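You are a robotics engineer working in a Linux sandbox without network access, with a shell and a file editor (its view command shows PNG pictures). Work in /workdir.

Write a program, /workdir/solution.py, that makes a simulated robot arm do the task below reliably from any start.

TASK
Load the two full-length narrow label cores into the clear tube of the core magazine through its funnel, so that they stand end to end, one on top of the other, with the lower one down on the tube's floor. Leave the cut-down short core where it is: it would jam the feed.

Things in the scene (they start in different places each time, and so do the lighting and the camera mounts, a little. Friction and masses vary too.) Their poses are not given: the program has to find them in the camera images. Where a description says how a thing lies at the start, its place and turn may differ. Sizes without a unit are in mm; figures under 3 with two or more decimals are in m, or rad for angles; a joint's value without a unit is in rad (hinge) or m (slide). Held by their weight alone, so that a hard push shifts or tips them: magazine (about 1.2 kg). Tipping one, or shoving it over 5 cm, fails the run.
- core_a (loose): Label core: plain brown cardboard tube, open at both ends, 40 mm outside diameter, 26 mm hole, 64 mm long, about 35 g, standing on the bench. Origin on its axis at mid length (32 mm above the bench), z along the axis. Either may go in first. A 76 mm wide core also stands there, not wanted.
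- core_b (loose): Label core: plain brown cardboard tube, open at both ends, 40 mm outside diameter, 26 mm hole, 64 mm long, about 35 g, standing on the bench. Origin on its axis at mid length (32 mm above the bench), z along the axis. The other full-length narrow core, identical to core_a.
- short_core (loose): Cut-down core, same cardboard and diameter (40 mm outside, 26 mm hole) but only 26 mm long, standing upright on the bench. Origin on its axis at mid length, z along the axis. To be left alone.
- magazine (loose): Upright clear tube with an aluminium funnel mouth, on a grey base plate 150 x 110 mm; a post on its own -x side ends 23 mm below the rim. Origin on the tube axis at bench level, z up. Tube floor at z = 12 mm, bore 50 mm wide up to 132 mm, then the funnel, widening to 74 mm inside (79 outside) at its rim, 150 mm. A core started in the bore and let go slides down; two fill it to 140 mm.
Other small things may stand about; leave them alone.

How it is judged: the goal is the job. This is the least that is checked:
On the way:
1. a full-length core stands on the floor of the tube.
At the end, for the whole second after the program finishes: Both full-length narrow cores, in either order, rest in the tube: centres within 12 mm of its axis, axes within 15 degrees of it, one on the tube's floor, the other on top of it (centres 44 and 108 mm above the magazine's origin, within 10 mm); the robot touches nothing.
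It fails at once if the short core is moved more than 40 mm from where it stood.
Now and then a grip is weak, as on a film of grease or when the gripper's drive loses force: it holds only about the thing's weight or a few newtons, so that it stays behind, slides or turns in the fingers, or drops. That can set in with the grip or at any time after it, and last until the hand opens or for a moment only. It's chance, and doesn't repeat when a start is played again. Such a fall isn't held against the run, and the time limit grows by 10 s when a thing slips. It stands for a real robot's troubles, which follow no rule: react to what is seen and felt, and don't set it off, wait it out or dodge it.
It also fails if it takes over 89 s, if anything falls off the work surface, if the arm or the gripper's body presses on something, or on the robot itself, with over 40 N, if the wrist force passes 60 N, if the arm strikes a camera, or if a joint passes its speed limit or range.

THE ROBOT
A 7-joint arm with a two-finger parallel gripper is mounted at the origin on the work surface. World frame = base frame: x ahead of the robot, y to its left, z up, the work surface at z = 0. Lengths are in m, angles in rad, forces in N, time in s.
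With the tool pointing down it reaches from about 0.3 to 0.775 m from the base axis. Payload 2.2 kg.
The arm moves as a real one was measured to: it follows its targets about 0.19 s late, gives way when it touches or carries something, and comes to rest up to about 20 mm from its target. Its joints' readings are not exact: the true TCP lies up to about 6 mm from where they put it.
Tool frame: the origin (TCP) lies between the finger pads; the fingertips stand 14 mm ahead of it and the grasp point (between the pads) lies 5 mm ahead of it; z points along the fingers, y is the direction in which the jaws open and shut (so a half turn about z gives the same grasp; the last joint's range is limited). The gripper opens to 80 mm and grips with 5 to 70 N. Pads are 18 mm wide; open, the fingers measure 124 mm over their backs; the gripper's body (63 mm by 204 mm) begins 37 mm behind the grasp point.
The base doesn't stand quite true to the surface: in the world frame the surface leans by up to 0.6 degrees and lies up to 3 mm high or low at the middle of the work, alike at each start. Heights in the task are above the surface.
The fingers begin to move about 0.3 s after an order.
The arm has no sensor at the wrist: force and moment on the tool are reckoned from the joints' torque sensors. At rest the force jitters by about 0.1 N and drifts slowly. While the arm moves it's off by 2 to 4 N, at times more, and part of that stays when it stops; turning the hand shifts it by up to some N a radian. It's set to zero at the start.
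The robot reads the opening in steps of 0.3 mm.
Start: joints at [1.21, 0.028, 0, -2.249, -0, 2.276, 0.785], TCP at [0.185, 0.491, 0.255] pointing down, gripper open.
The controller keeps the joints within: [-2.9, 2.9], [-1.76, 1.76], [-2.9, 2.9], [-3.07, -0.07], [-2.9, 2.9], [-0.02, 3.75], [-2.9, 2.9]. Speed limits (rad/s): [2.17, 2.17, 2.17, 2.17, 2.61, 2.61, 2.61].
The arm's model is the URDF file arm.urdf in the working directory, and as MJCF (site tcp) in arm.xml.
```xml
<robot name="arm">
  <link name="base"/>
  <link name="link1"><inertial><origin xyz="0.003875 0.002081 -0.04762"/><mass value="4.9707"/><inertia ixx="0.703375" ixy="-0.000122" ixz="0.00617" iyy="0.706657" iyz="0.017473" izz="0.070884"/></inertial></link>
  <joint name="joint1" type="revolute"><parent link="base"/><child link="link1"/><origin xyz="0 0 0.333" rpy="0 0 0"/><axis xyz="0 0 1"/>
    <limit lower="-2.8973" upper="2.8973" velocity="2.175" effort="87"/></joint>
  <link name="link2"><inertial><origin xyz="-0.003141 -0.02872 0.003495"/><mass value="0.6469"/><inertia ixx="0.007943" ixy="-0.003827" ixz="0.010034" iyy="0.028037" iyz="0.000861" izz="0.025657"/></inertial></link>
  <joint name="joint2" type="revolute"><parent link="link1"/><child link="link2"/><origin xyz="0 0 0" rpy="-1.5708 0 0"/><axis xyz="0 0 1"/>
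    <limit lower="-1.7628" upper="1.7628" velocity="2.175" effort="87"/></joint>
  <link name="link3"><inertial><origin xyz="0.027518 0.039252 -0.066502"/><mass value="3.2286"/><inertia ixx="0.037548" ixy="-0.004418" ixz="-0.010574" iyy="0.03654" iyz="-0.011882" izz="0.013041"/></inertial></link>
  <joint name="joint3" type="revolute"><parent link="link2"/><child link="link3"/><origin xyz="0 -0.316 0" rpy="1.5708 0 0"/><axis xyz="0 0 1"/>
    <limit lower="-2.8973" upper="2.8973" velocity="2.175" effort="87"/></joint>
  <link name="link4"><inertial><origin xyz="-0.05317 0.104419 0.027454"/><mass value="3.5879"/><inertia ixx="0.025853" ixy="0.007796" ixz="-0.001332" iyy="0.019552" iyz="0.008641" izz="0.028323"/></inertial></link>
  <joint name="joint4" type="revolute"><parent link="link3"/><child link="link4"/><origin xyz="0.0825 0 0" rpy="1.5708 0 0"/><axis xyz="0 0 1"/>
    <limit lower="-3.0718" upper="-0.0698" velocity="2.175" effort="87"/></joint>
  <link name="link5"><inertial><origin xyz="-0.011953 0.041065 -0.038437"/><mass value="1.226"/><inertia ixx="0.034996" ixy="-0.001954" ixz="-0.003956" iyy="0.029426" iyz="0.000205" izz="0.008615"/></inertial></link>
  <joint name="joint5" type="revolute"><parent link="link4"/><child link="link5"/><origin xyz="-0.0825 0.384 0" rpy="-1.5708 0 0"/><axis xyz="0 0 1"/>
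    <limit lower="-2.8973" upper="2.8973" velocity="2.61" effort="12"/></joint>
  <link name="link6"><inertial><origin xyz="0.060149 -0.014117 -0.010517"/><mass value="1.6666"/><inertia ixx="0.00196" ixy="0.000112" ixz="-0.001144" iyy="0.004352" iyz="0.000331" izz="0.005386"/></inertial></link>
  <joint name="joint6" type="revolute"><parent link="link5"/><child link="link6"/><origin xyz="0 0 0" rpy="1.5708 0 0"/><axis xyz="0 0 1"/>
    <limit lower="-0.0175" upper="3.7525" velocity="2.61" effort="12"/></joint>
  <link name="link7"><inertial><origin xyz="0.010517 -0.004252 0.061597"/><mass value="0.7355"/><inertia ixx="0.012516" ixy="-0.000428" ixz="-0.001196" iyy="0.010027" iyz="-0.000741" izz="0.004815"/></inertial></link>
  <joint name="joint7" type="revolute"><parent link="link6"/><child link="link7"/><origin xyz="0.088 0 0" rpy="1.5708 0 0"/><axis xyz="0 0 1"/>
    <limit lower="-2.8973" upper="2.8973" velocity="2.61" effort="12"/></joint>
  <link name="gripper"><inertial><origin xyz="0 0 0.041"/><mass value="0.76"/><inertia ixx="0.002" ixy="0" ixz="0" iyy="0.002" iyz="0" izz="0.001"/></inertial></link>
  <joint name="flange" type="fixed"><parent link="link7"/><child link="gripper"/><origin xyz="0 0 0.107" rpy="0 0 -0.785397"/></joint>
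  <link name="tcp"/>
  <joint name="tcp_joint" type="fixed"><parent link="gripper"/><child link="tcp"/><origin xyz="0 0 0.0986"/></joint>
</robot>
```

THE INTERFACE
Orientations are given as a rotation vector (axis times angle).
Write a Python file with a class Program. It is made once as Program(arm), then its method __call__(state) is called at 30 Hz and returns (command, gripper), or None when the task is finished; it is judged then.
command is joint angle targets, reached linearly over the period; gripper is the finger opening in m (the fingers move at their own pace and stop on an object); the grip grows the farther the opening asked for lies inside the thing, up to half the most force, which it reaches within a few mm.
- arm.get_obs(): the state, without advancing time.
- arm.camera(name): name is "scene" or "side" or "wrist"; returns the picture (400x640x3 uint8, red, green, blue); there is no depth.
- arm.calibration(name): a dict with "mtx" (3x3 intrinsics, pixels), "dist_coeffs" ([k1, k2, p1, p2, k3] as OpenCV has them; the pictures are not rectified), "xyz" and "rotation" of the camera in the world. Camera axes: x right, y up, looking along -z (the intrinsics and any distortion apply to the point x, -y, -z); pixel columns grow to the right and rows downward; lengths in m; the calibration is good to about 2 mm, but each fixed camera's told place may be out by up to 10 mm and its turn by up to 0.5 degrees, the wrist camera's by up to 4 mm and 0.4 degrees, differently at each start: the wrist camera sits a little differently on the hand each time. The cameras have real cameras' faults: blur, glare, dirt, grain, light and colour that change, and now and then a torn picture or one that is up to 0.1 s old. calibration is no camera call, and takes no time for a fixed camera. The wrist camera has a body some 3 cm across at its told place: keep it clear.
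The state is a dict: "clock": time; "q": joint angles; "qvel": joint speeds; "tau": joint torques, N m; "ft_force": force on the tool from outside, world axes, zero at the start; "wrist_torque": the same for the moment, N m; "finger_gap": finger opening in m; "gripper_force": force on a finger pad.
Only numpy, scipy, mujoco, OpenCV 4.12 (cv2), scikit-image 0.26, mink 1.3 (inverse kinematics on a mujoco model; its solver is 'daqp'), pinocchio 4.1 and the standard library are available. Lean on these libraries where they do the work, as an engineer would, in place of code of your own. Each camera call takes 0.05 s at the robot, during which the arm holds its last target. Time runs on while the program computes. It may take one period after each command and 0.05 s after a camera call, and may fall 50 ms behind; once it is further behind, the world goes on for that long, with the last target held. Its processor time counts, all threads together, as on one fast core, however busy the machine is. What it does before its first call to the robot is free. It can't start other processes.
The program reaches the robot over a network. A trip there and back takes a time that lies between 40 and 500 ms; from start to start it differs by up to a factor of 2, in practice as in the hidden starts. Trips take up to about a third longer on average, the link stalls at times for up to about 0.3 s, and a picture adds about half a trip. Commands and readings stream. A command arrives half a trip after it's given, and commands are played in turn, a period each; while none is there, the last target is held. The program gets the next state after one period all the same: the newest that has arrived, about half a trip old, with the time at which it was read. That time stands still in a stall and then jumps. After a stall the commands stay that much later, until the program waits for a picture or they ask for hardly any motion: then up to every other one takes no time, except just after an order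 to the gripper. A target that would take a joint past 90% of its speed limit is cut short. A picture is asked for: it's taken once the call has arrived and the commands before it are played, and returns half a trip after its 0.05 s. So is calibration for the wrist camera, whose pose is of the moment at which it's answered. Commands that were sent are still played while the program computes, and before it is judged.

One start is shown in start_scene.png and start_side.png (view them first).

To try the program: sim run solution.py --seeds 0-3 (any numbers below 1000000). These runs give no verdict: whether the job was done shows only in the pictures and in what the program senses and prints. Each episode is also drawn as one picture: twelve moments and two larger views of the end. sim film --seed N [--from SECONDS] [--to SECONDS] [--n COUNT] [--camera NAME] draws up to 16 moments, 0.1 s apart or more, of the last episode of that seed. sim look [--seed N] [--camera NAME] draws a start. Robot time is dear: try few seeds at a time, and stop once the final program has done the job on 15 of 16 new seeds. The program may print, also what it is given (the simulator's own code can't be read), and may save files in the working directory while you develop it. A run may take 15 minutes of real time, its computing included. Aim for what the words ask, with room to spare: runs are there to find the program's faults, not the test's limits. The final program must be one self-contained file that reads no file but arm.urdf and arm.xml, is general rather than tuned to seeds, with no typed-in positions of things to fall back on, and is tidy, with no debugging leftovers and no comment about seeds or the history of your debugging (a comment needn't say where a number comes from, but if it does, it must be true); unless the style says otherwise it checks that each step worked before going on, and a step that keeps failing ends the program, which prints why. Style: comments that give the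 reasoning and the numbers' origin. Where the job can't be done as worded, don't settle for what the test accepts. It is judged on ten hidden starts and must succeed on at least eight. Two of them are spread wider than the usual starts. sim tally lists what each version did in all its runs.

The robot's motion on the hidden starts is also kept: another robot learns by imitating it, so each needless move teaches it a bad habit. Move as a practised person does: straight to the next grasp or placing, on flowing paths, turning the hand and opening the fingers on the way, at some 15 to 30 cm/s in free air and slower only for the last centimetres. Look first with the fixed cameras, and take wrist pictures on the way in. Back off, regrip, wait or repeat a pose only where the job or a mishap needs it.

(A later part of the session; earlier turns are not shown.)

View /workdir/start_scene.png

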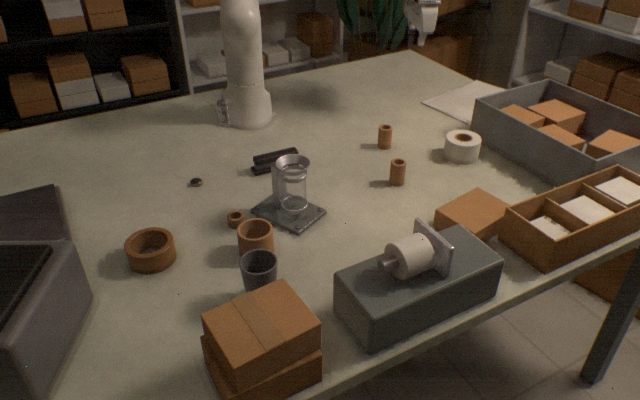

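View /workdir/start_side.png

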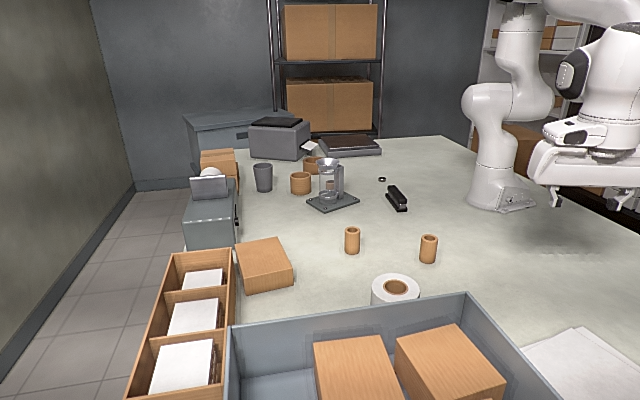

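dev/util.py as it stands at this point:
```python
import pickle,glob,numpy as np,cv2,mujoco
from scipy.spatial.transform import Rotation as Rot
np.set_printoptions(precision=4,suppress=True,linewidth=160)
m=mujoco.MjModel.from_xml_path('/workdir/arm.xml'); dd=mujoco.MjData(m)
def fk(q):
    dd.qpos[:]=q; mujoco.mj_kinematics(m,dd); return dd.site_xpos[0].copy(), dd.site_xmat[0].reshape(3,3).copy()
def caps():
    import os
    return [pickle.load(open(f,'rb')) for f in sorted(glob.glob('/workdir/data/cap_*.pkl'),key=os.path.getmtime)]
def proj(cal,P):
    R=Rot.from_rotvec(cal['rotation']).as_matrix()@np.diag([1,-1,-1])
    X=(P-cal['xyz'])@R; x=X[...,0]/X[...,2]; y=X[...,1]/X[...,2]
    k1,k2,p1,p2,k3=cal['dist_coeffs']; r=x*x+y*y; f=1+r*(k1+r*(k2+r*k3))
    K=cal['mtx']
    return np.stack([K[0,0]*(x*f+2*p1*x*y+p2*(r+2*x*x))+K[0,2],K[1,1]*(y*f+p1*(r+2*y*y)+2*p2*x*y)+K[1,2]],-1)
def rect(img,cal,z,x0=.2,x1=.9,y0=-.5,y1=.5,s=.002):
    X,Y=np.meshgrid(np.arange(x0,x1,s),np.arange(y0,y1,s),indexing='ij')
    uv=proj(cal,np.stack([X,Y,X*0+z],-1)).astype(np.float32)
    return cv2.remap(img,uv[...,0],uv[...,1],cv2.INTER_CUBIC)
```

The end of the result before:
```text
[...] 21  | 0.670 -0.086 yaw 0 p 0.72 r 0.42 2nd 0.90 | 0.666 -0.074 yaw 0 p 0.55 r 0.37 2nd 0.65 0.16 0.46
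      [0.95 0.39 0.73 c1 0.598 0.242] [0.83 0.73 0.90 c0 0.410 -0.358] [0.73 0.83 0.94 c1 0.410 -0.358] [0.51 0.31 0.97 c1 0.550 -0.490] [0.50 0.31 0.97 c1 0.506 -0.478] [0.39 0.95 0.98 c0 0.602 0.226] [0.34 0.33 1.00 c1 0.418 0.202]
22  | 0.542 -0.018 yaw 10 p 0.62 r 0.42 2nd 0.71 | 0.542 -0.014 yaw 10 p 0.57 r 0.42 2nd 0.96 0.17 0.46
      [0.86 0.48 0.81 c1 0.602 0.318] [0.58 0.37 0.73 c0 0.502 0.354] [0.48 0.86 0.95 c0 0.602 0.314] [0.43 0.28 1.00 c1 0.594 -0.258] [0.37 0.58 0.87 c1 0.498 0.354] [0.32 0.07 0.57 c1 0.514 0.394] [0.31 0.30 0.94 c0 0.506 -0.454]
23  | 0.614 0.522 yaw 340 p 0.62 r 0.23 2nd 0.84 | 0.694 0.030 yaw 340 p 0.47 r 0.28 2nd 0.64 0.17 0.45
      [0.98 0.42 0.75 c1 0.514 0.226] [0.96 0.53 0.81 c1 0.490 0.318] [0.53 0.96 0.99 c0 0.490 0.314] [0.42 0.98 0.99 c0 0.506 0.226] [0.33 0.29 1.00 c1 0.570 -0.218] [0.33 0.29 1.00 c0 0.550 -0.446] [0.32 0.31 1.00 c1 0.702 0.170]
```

```bash
cd /workdir; cat > dev/survey.py <<'E'
import numpy as np, pickle, mujoco, mink
from scipy.spatial.transform import Rotation as Rot
def down(yaw):
    c,s=np.cos(yaw),np.sin(yaw); return np.array([[c,s,0],[s,-c,0],[0,0,-1.]])
class Program:
    def __init__(s, arm):
        s.arm=arm; s.m=mujoco.MjModel.from_xml_path('arm.xml'); s.c=mink.Configuration(s.m)
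        s.t=mink.FrameTask('tcp','site',1.,1.,lm_damping=1e-3); s.po=mink.PostureTask(s.m,[0,0,.05,0,0,0,0]); s.po.set_target(np.zeros(7))
        s.g=s.run(); s.log=[]; s.pics=[]; s.grip=.08
    def ik(s,p,R):
        s.t.set_target(mink.SE3.from_rotation_and_translation(mink.SO3.from_matrix(R),p))
        for _ in range(3): s.c.integrate_inplace(mink.solve_ik(s.c,[s.t,s.po],1.,'daqp',1e-6,limits=[]),1.)
        return s.c.q.copy()
    def move(s,p,yaw,T,wait=0):
        p=np.array(p); n=int(T*30)
        for i in range(1,n+1):
            u=i/n; u=u**3*(10-15*u+6*u*u)
            yield s.ik(s.p+(p-s.p)*u,down(s.yaw+(yaw-s.yaw)*u))
        s.p,s.yaw=p,yaw
        for i in range(int(wait*30)): yield s.c.q.copy()
    def pic(s,c='wrist'):
        im=s.arm.camera(c); st=s.arm.get_obs(); s.pics.append((c,im,st,s.arm.calibration(c),s.arm.get_obs()))
    def run(s):
        s.c.update(s.st['q']); T=s.c.get_transform_frame_to_world('tcp','site'); s.p=T.translation(); s.yaw=1.21
        A=[.526,.172]; B=[.494,-.362]; M=[.468,.038]
        yield from s.move(A+[.22],.3,2,.8); s.pic()
        yield from s.move(A+[.15],.3,.7,.8); s.pic()
        yield from s.move(A+[.11],.3,.5,.8); s.pic()
        yield from s.move([A[0]+.005,A[1],.11],.3,.4,.6)
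        yield from s.move([A[0]+.005,A[1]+.005,.11],.3,.4,.6)
        yield from s.move(A+[.25],0,1.)
        yield from s.move(M+[.25],0,1.,.8); s.pic()
        yield from s.move(M+[.20],0,.6,.8); s.pic()
        yield from s.move(B+[.20],-.5,2,.8); s.pic()
        yield from s.move(B+[.13],-.5,.7,.8); s.pic()
        yield from s.move([.68,-.1,.25],.8,1.8,.8); s.pic()
        yield from s.move([.36,-.1,.25],-1,1.8,.8); s.pic()
    def __call__(s, st):
        s.st=st
        q=next(s.g,None)
        if q is None:
            pickle.dump((s.log,s.pics),open('data/survey.pkl','wb')); return None
        s.log.append((st,q)); return q,s.grip
E
sim run dev/survey.py --seeds 13; cd dev; python - <<'E'
from util import *
log,pics=pickle.load(open('../data/survey.pkl','rb'))
ims=[p[1] for p in pics]
cv2.imwrite('../pics/a.png',np.vstack([np.hstack(ims[i:i+3]) for i in range(0,9,3)])[...,::-1])
for i,(st,q) in enumerate(log):
    if i%6==0: print(i,'%.3f'%st['clock'],(st['q']-q)*1000//1,np.round((fk(st['q'])[0]-fk(q)[0])*1000,1),np.round(st['ft_force'],1))
for c,im,st,cal,st2 in pics:
    p,R=fk(st2['q']);print(st['clock'],st2['clock'],R.T@(cal['xyz']-p),Rot.from_matrix(R.T@Rot.from_rotvec(cal['rotation']).as_matrix()).as_rotvec())
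E
```

View /workdir/pics/a.png

```text
seed 13: ran (28.16 s)
  peaks (forces smoothed over 0.04 s; joint_speed as a share of its limit): {'wrist_N': 13.49, 'joint_speed': 0.66}
seed 13 drawn, picture: /workdir/pics/film_25_13.png
1 run
0 0.000 [-1.  2.  0.  3.  0. -7. -1.] [-0.  0.  0.] [0. 0. 0.]
6 0.092 [ 10.   7.   0.  12.   0. -10.  -2.] [-4.5  4.2  0.4] [ 0.1 -0.1  0.1]
12 0.275 [ 60.  31.   0.  47.   0. -21.  -5.] [-24.4  22.8   2. ] [0.  0.  0.5]
18 0.433 [161.  68.   0. 100.   0. -40.  -8.] [-63.1  59.    4.7] [0.2 0.9 0.9]
24 0.642 [287.  92.   0. 137.   0. -60.  -4.] [-107.   102.8    6.6] [0.3 1.3 1.4]
30 0.875 [373.  69.  -2. 107.   0. -66.   6.] [-130.5  132.4    4.9] [1.5 3.4 0.3]
36 1.067 [417.  -7.  -5.  19.   0. -54.   9.] [-143.6  147.4    6.5] [ 3.2  1.9 -1.5]
42 1.308 [366. -90.  -7. -86.   0. -29.   2.] [-129.9  131.2    7.5] [0.7 2.6 0.6]
48 1.483 [ 290. -142.   -8. -152.    0.   -7.  -14.] [-112.3  105.6    9.3] [2.5 2.5 0.6]
54 1.658 [ 184. -142.   -9. -162.    0.    7.  -23.] [-82.6  65.3   7.8] [2.6 1.6 2. ]
60 1.908 [ 60. -72.  -9. -88.   0.   8. -24.] [-34.5  17.6   2.7] [ 2.7  1.2 -0.1]
66 2.108 [ 13. -24.  -9. -38.   0.   8. -24.] [-11.7  -0.6  -2.3] [1.7 2.  0.3]
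72 2.292 [  4.  -5.  -9. -19.   0.   8. -24.] [-4.5 -3.7 -4.5] [ 2.2  1.8 -0.1]
78 2.492 [  4.  -3.  -9. -16.   0.   8. -24.] [-3.5 -3.3 -4.3] [2.  1.8 0.6]
84 2.708 [  4.  -3.  -9. -16.   0.   8. -24.] [-3.4 -3.3 -4.1] [2.2 1.7 0.6]
90 3.458 [  4. -28.  -9.  -6.   0. -26. -24.] [-3.4 -3.3 10.5] [2.2 1.6 0.8]
96 3.658 [   4.  -92.   -9.   11.    0. -107.  -24.] [-3.4 -3.3 45.9] [2.3 1.7 0.9]
102 3.858 [   4. -125.   -9.   16.    0. -150.  -24.] [-3.9 -3.4 62.5] [2.1 1.5 0.9]
108 4.067 [  4. -79.  -9.  11.   0. -99. -24.] [-1.6 -2.8 39.2] [2.5 2.7 1.3]
114 4.275 [  4.  -7.  -9.   6.   0. -30. -24.] [-1.3 -2.7  3.4] [3.5 2.1 1.6]
120 4.467 [  4.  15.  -9.   6.   0. -13. -24.] [-1.9 -3.  -7.5] [3.6 1.3 1.4]
126 4.667 [  4.  15.  -9.   6.   0. -12. -24.] [-1.6 -2.9 -7.3] [3.6 1.7 1.9]
132 5.425 [  4.   5.  -9.   7.   0. -23. -24.] [-1.6 -2.9 -2.4] [3.6 1.9 2. ]
138 5.633 [  4. -52.  -9.   7.   0. -80. -24.] [-1.6 -2.9 24.3] [3.7 2.1 1.9]
144 5.858 [  4. -70.  -9.   7.   0. -96. -24.] [-1.2 -2.8 32.6] [3.4 2.1 2.6]
150 6.033 [  4. -49.  -9.   5.   0. -67. -24.] [-0.2 -2.4 22.9] [3.5 3.2 3. ]
156 6.250 [  4. -16.  -9.   5.  -4. -26. -18.] [ 1.5 -2.   8.4] [1.2 3.7 8.3]
162 6.450 [  4. -16.  -9.   5.  -4. -26. -18.] [ 1.5 -2.   8.4] [1.5 3.6 8.3]
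168 6.592 [  4. -16.  -9.   5.  -4. -26. -18.] [ 1.4 -2.   8.4] [1.6 3.7 8.6]
174 7.467 [  6. -23.  -9.  -6.  -4. -21. -16.] [-1.8 -2.   8.4] [1.2 3.6 8.4]
180 7.658 [  7. -26.  -9. -13.  -4. -19. -15.] [-3.5 -2.   8.4] [1.5 3.6 8.3]
186 7.875 [  7. -26.  -9. -13.  -4. -19. -15.] [-3.5 -2.   8.4] [1.3 3.8 8.4]
192 8.092 [  7. -26.  -9. -13.  -4. -19. -15.] [-3.5 -2.   8.4] [1.  3.8 8.2]
198 8.292 [  7. -26.  -9. -13.  -4. -19. -15.] [-3.5 -2.   8.4] [1.2 3.9 8.3]
204 8.492 [  1. -29.  -9. -16.  -4. -17. -21.] [-3.5 -5.3  8.4] [1.  3.7 8.4]
210 8.675 [ -2. -30.  -9. -18.  -4. -17. -24.] [-3.5 -7.   8.4] [0.9 3.8 8.3]
216 8.883 [ -2. -29.  -9. -18.  -4. -17. -23.] [-3.4 -7.   8.4] [0.  3.9 8.3]
222 9.100 [ -2. -28.  -8. -16.  -4. -17. -21.] [-2.8 -6.6  8.4] [0.8 3.6 8.1]
228 9.292 [ -2. -28.  -8. -16.  -4. -16. -21.] [-2.7 -6.5  8.3] [0.7 3.7 8.1]
234 9.500 [ -1.   0.  -8. -13.  -4.   8. -46.] [-2.3 -6.1 -3.8] [0.8 3.3 8. ]
240 9.692 [   0.   87.   -8.  -11.   -4.   93. -132.] [ -0.8  -4.7 -44.3] [0.6 3.4 8.1]
246 9.883 [   3.  184.   -8.  -25.   -4.  207. -227.] [  1.3  -2.4 -94.7] [2.  4.4 2.3]
252 10.092 [   4.  221.   -6.  -33.   -4.  256. -226.] [   6.7    1.  -114.1] [ 2.7  3.2 -1.4]
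258 10.292 [   4.  144.   -6.  -13.   -4.  157. -136.] [ 10.    2.2 -72. ] [3.1 3.8 0.3]
264 10.475 [ 21.  76.  -6.  30.  -4.  54. -43.] [ 12.6  13.  -24.4] [2.7 2.  2.1]
270 10.658 [ 83. 105.  -6. 123.  -4.  -4.  51.] [26.3 50.8 -3.4] [3.6 0.9 0.8]
276 10.883 [164. 186.  -6. 219.  -4. -24. 141.] [46.1 95.4 -4.9] [4.7 3.3 0.2]
282 11.092 [177. 207.  -6. 227.  -4. -31. 177.] [ 50.9  96.6 -10.9] [ 3.6  4.5 -0.2]
288 11.292 [110. 149.  -6. 158.  -4. -32. 118.] [37.3 56.9 -9.5] [3.5 5.1 0.5]
294 11.433 [ 55.  97.  -6. 100.  -4. -32.  64.] [23.3 26.3 -7.4] [3.  1.3 0.1]
300 11.625 [  7.  45.  -6.  45.  -4. -29.  19.] [ 8.8  1.2 -4.8] [2.2 1.4 0.1]
306 11.883 [  2.  28.  -6.  26.  -4. -25.  14.] [ 3.6 -1.1 -4.2] [2.9 0.8 0.1]
312 12.092 [  2.  28.  -6.  26.  -4. -24.  14.] [ 3.4 -1.1 -4.5] [ 2.9  0.9 -0.1]
318 12.950 [  2.   2.  -6.  40.  -4. -65.  14.] [ 3.4 -1.1 10.4] [2.9 1.  0. ]
324 13.150 [   2.  -53.   -6.   63.   -4. -142.   14.] [ 3.5 -1.1 38.7] [ 2.8  1.  -0. ]
330 13.367 [   2.  -66.   -6.   53.   -4. -137.   14.] [ 2.2 -1.2 40.8] [3.5 0.7 1.2]
336 13.508 [  2. -50.  -6.  27.  -4. -88.  14.] [-0.1 -1.4 26.5] [3.3 1.2 1.9]
342 13.750 [  2.   3.  -6.   7.  -4. -24.  14.] [-1.8 -1.5 -0.6] [2.6 2.9 0.9]
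348 13.967 [  2.  12.  -6.   7.  -4. -18.  14.] [-1.7 -1.5 -4.2] [2.6 2.9 1.4]
354 14.150 [  2.  12.  -6.   7.  -4. -17.  14.] [-1.7 -1.5 -4.2] [2.7 2.9 1.2]
360 14.942 [ 14.  12.  -6.   7.  -4. -17.  19.] [-2.   3.8 -4.2] [2.6 2.7 1.3]
366 15.150 [ 63.  11.  -6.   5.  -4. -17.  39.] [-3.5 27.1 -4.2] [2.7 2.8 1.2]
372 15.325 [159.  -1.  -6.  -9.  -4. -14.  79.] [-6.5 72.4 -4.2] [2.6 3.1 1. ]
378 15.517 [270. -36.  -6. -53.  -4.  -5. 123.] [-10.  127.2  -4.2] [2.2 4.9 0.7]
384 15.758 [ 323. -100.   -6. -138.   -4.   18.  133.] [-13.7 160.4  -3.9] [ 4.3  4.8 -1. ]
390 15.958 [ 321. -177.   -6. -238.   -4.   50.  113.] [-17.4 173.9  -1. ] [ 2.1  3.7 -0.4]
396 16.133 [ 285. -227.   -6. -312.   -4.   87.   80.] [-18.4 170.7   1.3] [3.2 2.1 0.9]
402 16.350 [ 192. -211.   -7. -306.   -4.  115.   39.] [-16.  129.    1.4] [2.8 2.2 0.5]
408 16.542 [ 112. -155.   -7. -237.   -4.  103.   17.] [-13.7  82.6  -0.1] [4.1 1.3 0.3]
414 16.758 [  41.  -74.   -7. -124.   -4.   68.    9.] [-9.7 32.6 -2. ] [5.1 1.8 1.1]
420 16.950 [ 11. -26.  -7. -56.  -4.  47.   9.] [-6.   7.9 -4.2] [5.8 2.  0.7]
426 17.125 [  4.  -6.  -7. -30.  -4.  39.   9.] [-3.1  0.9 -5.5] [ 5.4  1.9 -0.1]
432 17.350 [  4.  -3.  -7. -24.  -4.  36.   9.] [-2.   0.1 -5.3] [5.1 3.1 0.3]
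438 17.525 [  4.  -3.  -7. -24.  -4.  36.   9.] [-1.9  0.  -5.1] [4.9 3.3 0.5]
444 18.492 [  4. -26.  -7. -16.  -4.   5.   9.] [-1.9  0.   9.5] [4.5 3.  0.6]
450 18.692 [  4. -86.  -7.  -5.  -4. -66.   9.] [-1.9  0.  44.8] [4.7 2.8 0.6]
456 18.900 [   4. -111.   -7.   -3.   -4. -104.    9.] [-3.2  0.9 57.6] [5.2 3.  2.8]
462 19.092 [  4. -64.  -7.  -3.  -4. -72.   9.] [-3.8  1.4 31.8] [4.4 0.8 0.5]
468 19.250 [  4. -13.  -7.  -3.  -4. -27.   9.] [-3.8  1.4  4.6] [ 3.5  1.9 -0.8]
474 19.500 [ 4. 11. -7. -2. -4. -8.  9.] [-4.5  1.8 -8.2] [4.4 3.  0.4]
480 19.708 [ 4. 11. -7.  1. -4. -8.  9.] [-3.2  0.9 -6.8] [4.2 3.6 0.7]
486 20.458 [ 2. 12. -7.  1. -4. -7. 12.] [-3.8 -0.1 -7.2] [4.  3.4 0.7]
492 20.667 [-21.  21.  -7.   1.  -4.   3.  46.] [-11.9 -11.5 -12.4] [4.2 3.4 0.4]
498 20.867 [-79.  42.  -6.  -6.  -4.  31. 131.] [-32.4 -40.5 -25.7] [4.  3.3 0.6]
504 21.042 [-163.   63.   -2.  -34.   -4.   82.  245.] [-60.1 -81.7 -45.2] [2.8 1.3 0.2]
510 21.242 [-228.   59.    1.  -97.   -4.  153.  347.] [ -80.5 -116.7  -63.4] [2.4 2.  0.3]
516 21.450 [-244.   19.    4. -181.   -4.  210.  400.] [ -86.9 -129.3  -70.8] [3.1 2.3 0.7]
522 21.508 [-286.  -21.    4. -275.   -4.  264.  491.] [-105.4 -155.2  -82.7] [3.3 1.4 0.7]
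528 21.833 [-158.  -64.    6. -245.   -4.  194.  333.] [-62.5 -88.3 -50.3] [5.5 3.8 1.6]
534 22.050 [-134.  -73.    6. -238.   -4.  179.  288.] [-55.6 -75.2 -43.1] [2.3 0.8 0.1]
540 22.233 [ -93.  -66.    6. -181.   -4.  126.  169.] [-39.7 -52.  -26.9] [3.3 1.1 1.3]
546 22.450 [-25. -43.   6. -93.  -4.  65.  76.] [-15.1 -10.7  -7.9] [2.8 2.8 2.3]
552 22.667 [ -2. -20.   6. -45.  -4.  40.  31.] [-4.   3.  -3.8] [1.3 1.7 0.1]
558 22.850 [ -2. -10.   5. -33.  -4.  38.  20.] [-1.7  2.3 -5.4] [2.7 2.5 0.5]
564 23.650 [ -2.  -4.   5. -24.  -4.  34.  11.] [ 0.1  2.2 -5.4] [2.3 2.3 0. ]
570 23.708 [  1.  40.   5.  46.  -4.   8. -64.] [14.1  2.2 -5.4] [2.5 2.2 0.2]
576 24.075 [   9.  146.    5.  208.   -4.  -49. -256.] [49.6  2.2 -5.4] [ 2.3  2.3 -0. ]
582 24.250 [  24.  299.    4.  431.   -4. -118. -551.] [104.6   1.9  -5.4] [2.3 2.5 0.2]
588 24.475 [  43.  465.    2.  643.   -4. -177. -822.] [163.1  -0.7  -9.1] [3.6 0.5 0.9]
594 24.675 [  61.  566.    1.  729.   -4. -182. -951.] [197.   -2.4 -12. ] [ 4.5  2.5 -0.4]
600 24.883 [  72.  562.    0.  662.   -4. -126. -892.] [193.2  -3.9  -9.8] [ 3.6  1.6 -1.3]
606 25.075 [  69.  480.    0.  516.   -4.  -69. -708.] [157.8  -4.7  -7.1] [3.8 2.7 0.7]
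612 25.258 [  50.  340.   -1.  337.   -4.  -37. -456.] [103.9  -4.3  -5.4] [5.6 1.4 1. ]
618 25.475 [  23.  172.   -1.  157.   -4.  -28. -197.] [45.1 -2.7 -4.3] [4.6 2.4 1.7]
624 25.675 [  8.  70.  -1.  60.  -4. -28. -67.] [13.4 -0.9 -3.4] [4.5 1.6 1.9]
630 25.825 [  3.  34.  -1.  29.  -4. -28. -31.] [ 3.7  0.1 -2.8] [4.7 0.7 1.7]
636 26.075 [  3.  25.  -1.  21.  -4. -25. -20.] [ 1.4  0.5 -3. ] [4.9 2.9 1.5]
3.0417 3.2667 [ 0.077  -0.0019 -0.0785] [2.0275 2.0271 0.3642]
5.1333 5.35 [ 0.077  -0.0019 -0.0785] [2.0275 2.0271 0.3642]
7.05 7.2667 [ 0.077  -0.0019 -0.0785] [2.0275 2.0271 0.3642]
12.4667 12.7583 [ 0.077  -0.0019 -0.0785] [2.0275 2.0271 0.3642]
14.55 14.7417 [ 0.077  -0.0019 -0.0785] [2.0275 2.0271 0.3642]
18.0 18.2917 [ 0.077  -0.0019 -0.0785] [2.0275 2.0271 0.3642]
20.1083 20.375 [ 0.077  -0.0019 -0.0785] [2.0275 2.0271 0.3642]
23.3167 23.5667 [ 0.077  -0.0019 -0.0785] [2.0275 2.0271 0.3642]
26.5333 26.75 [ 0.077  -0.0019 -0.0785] [2.0275 2.0271 0.3642]
```

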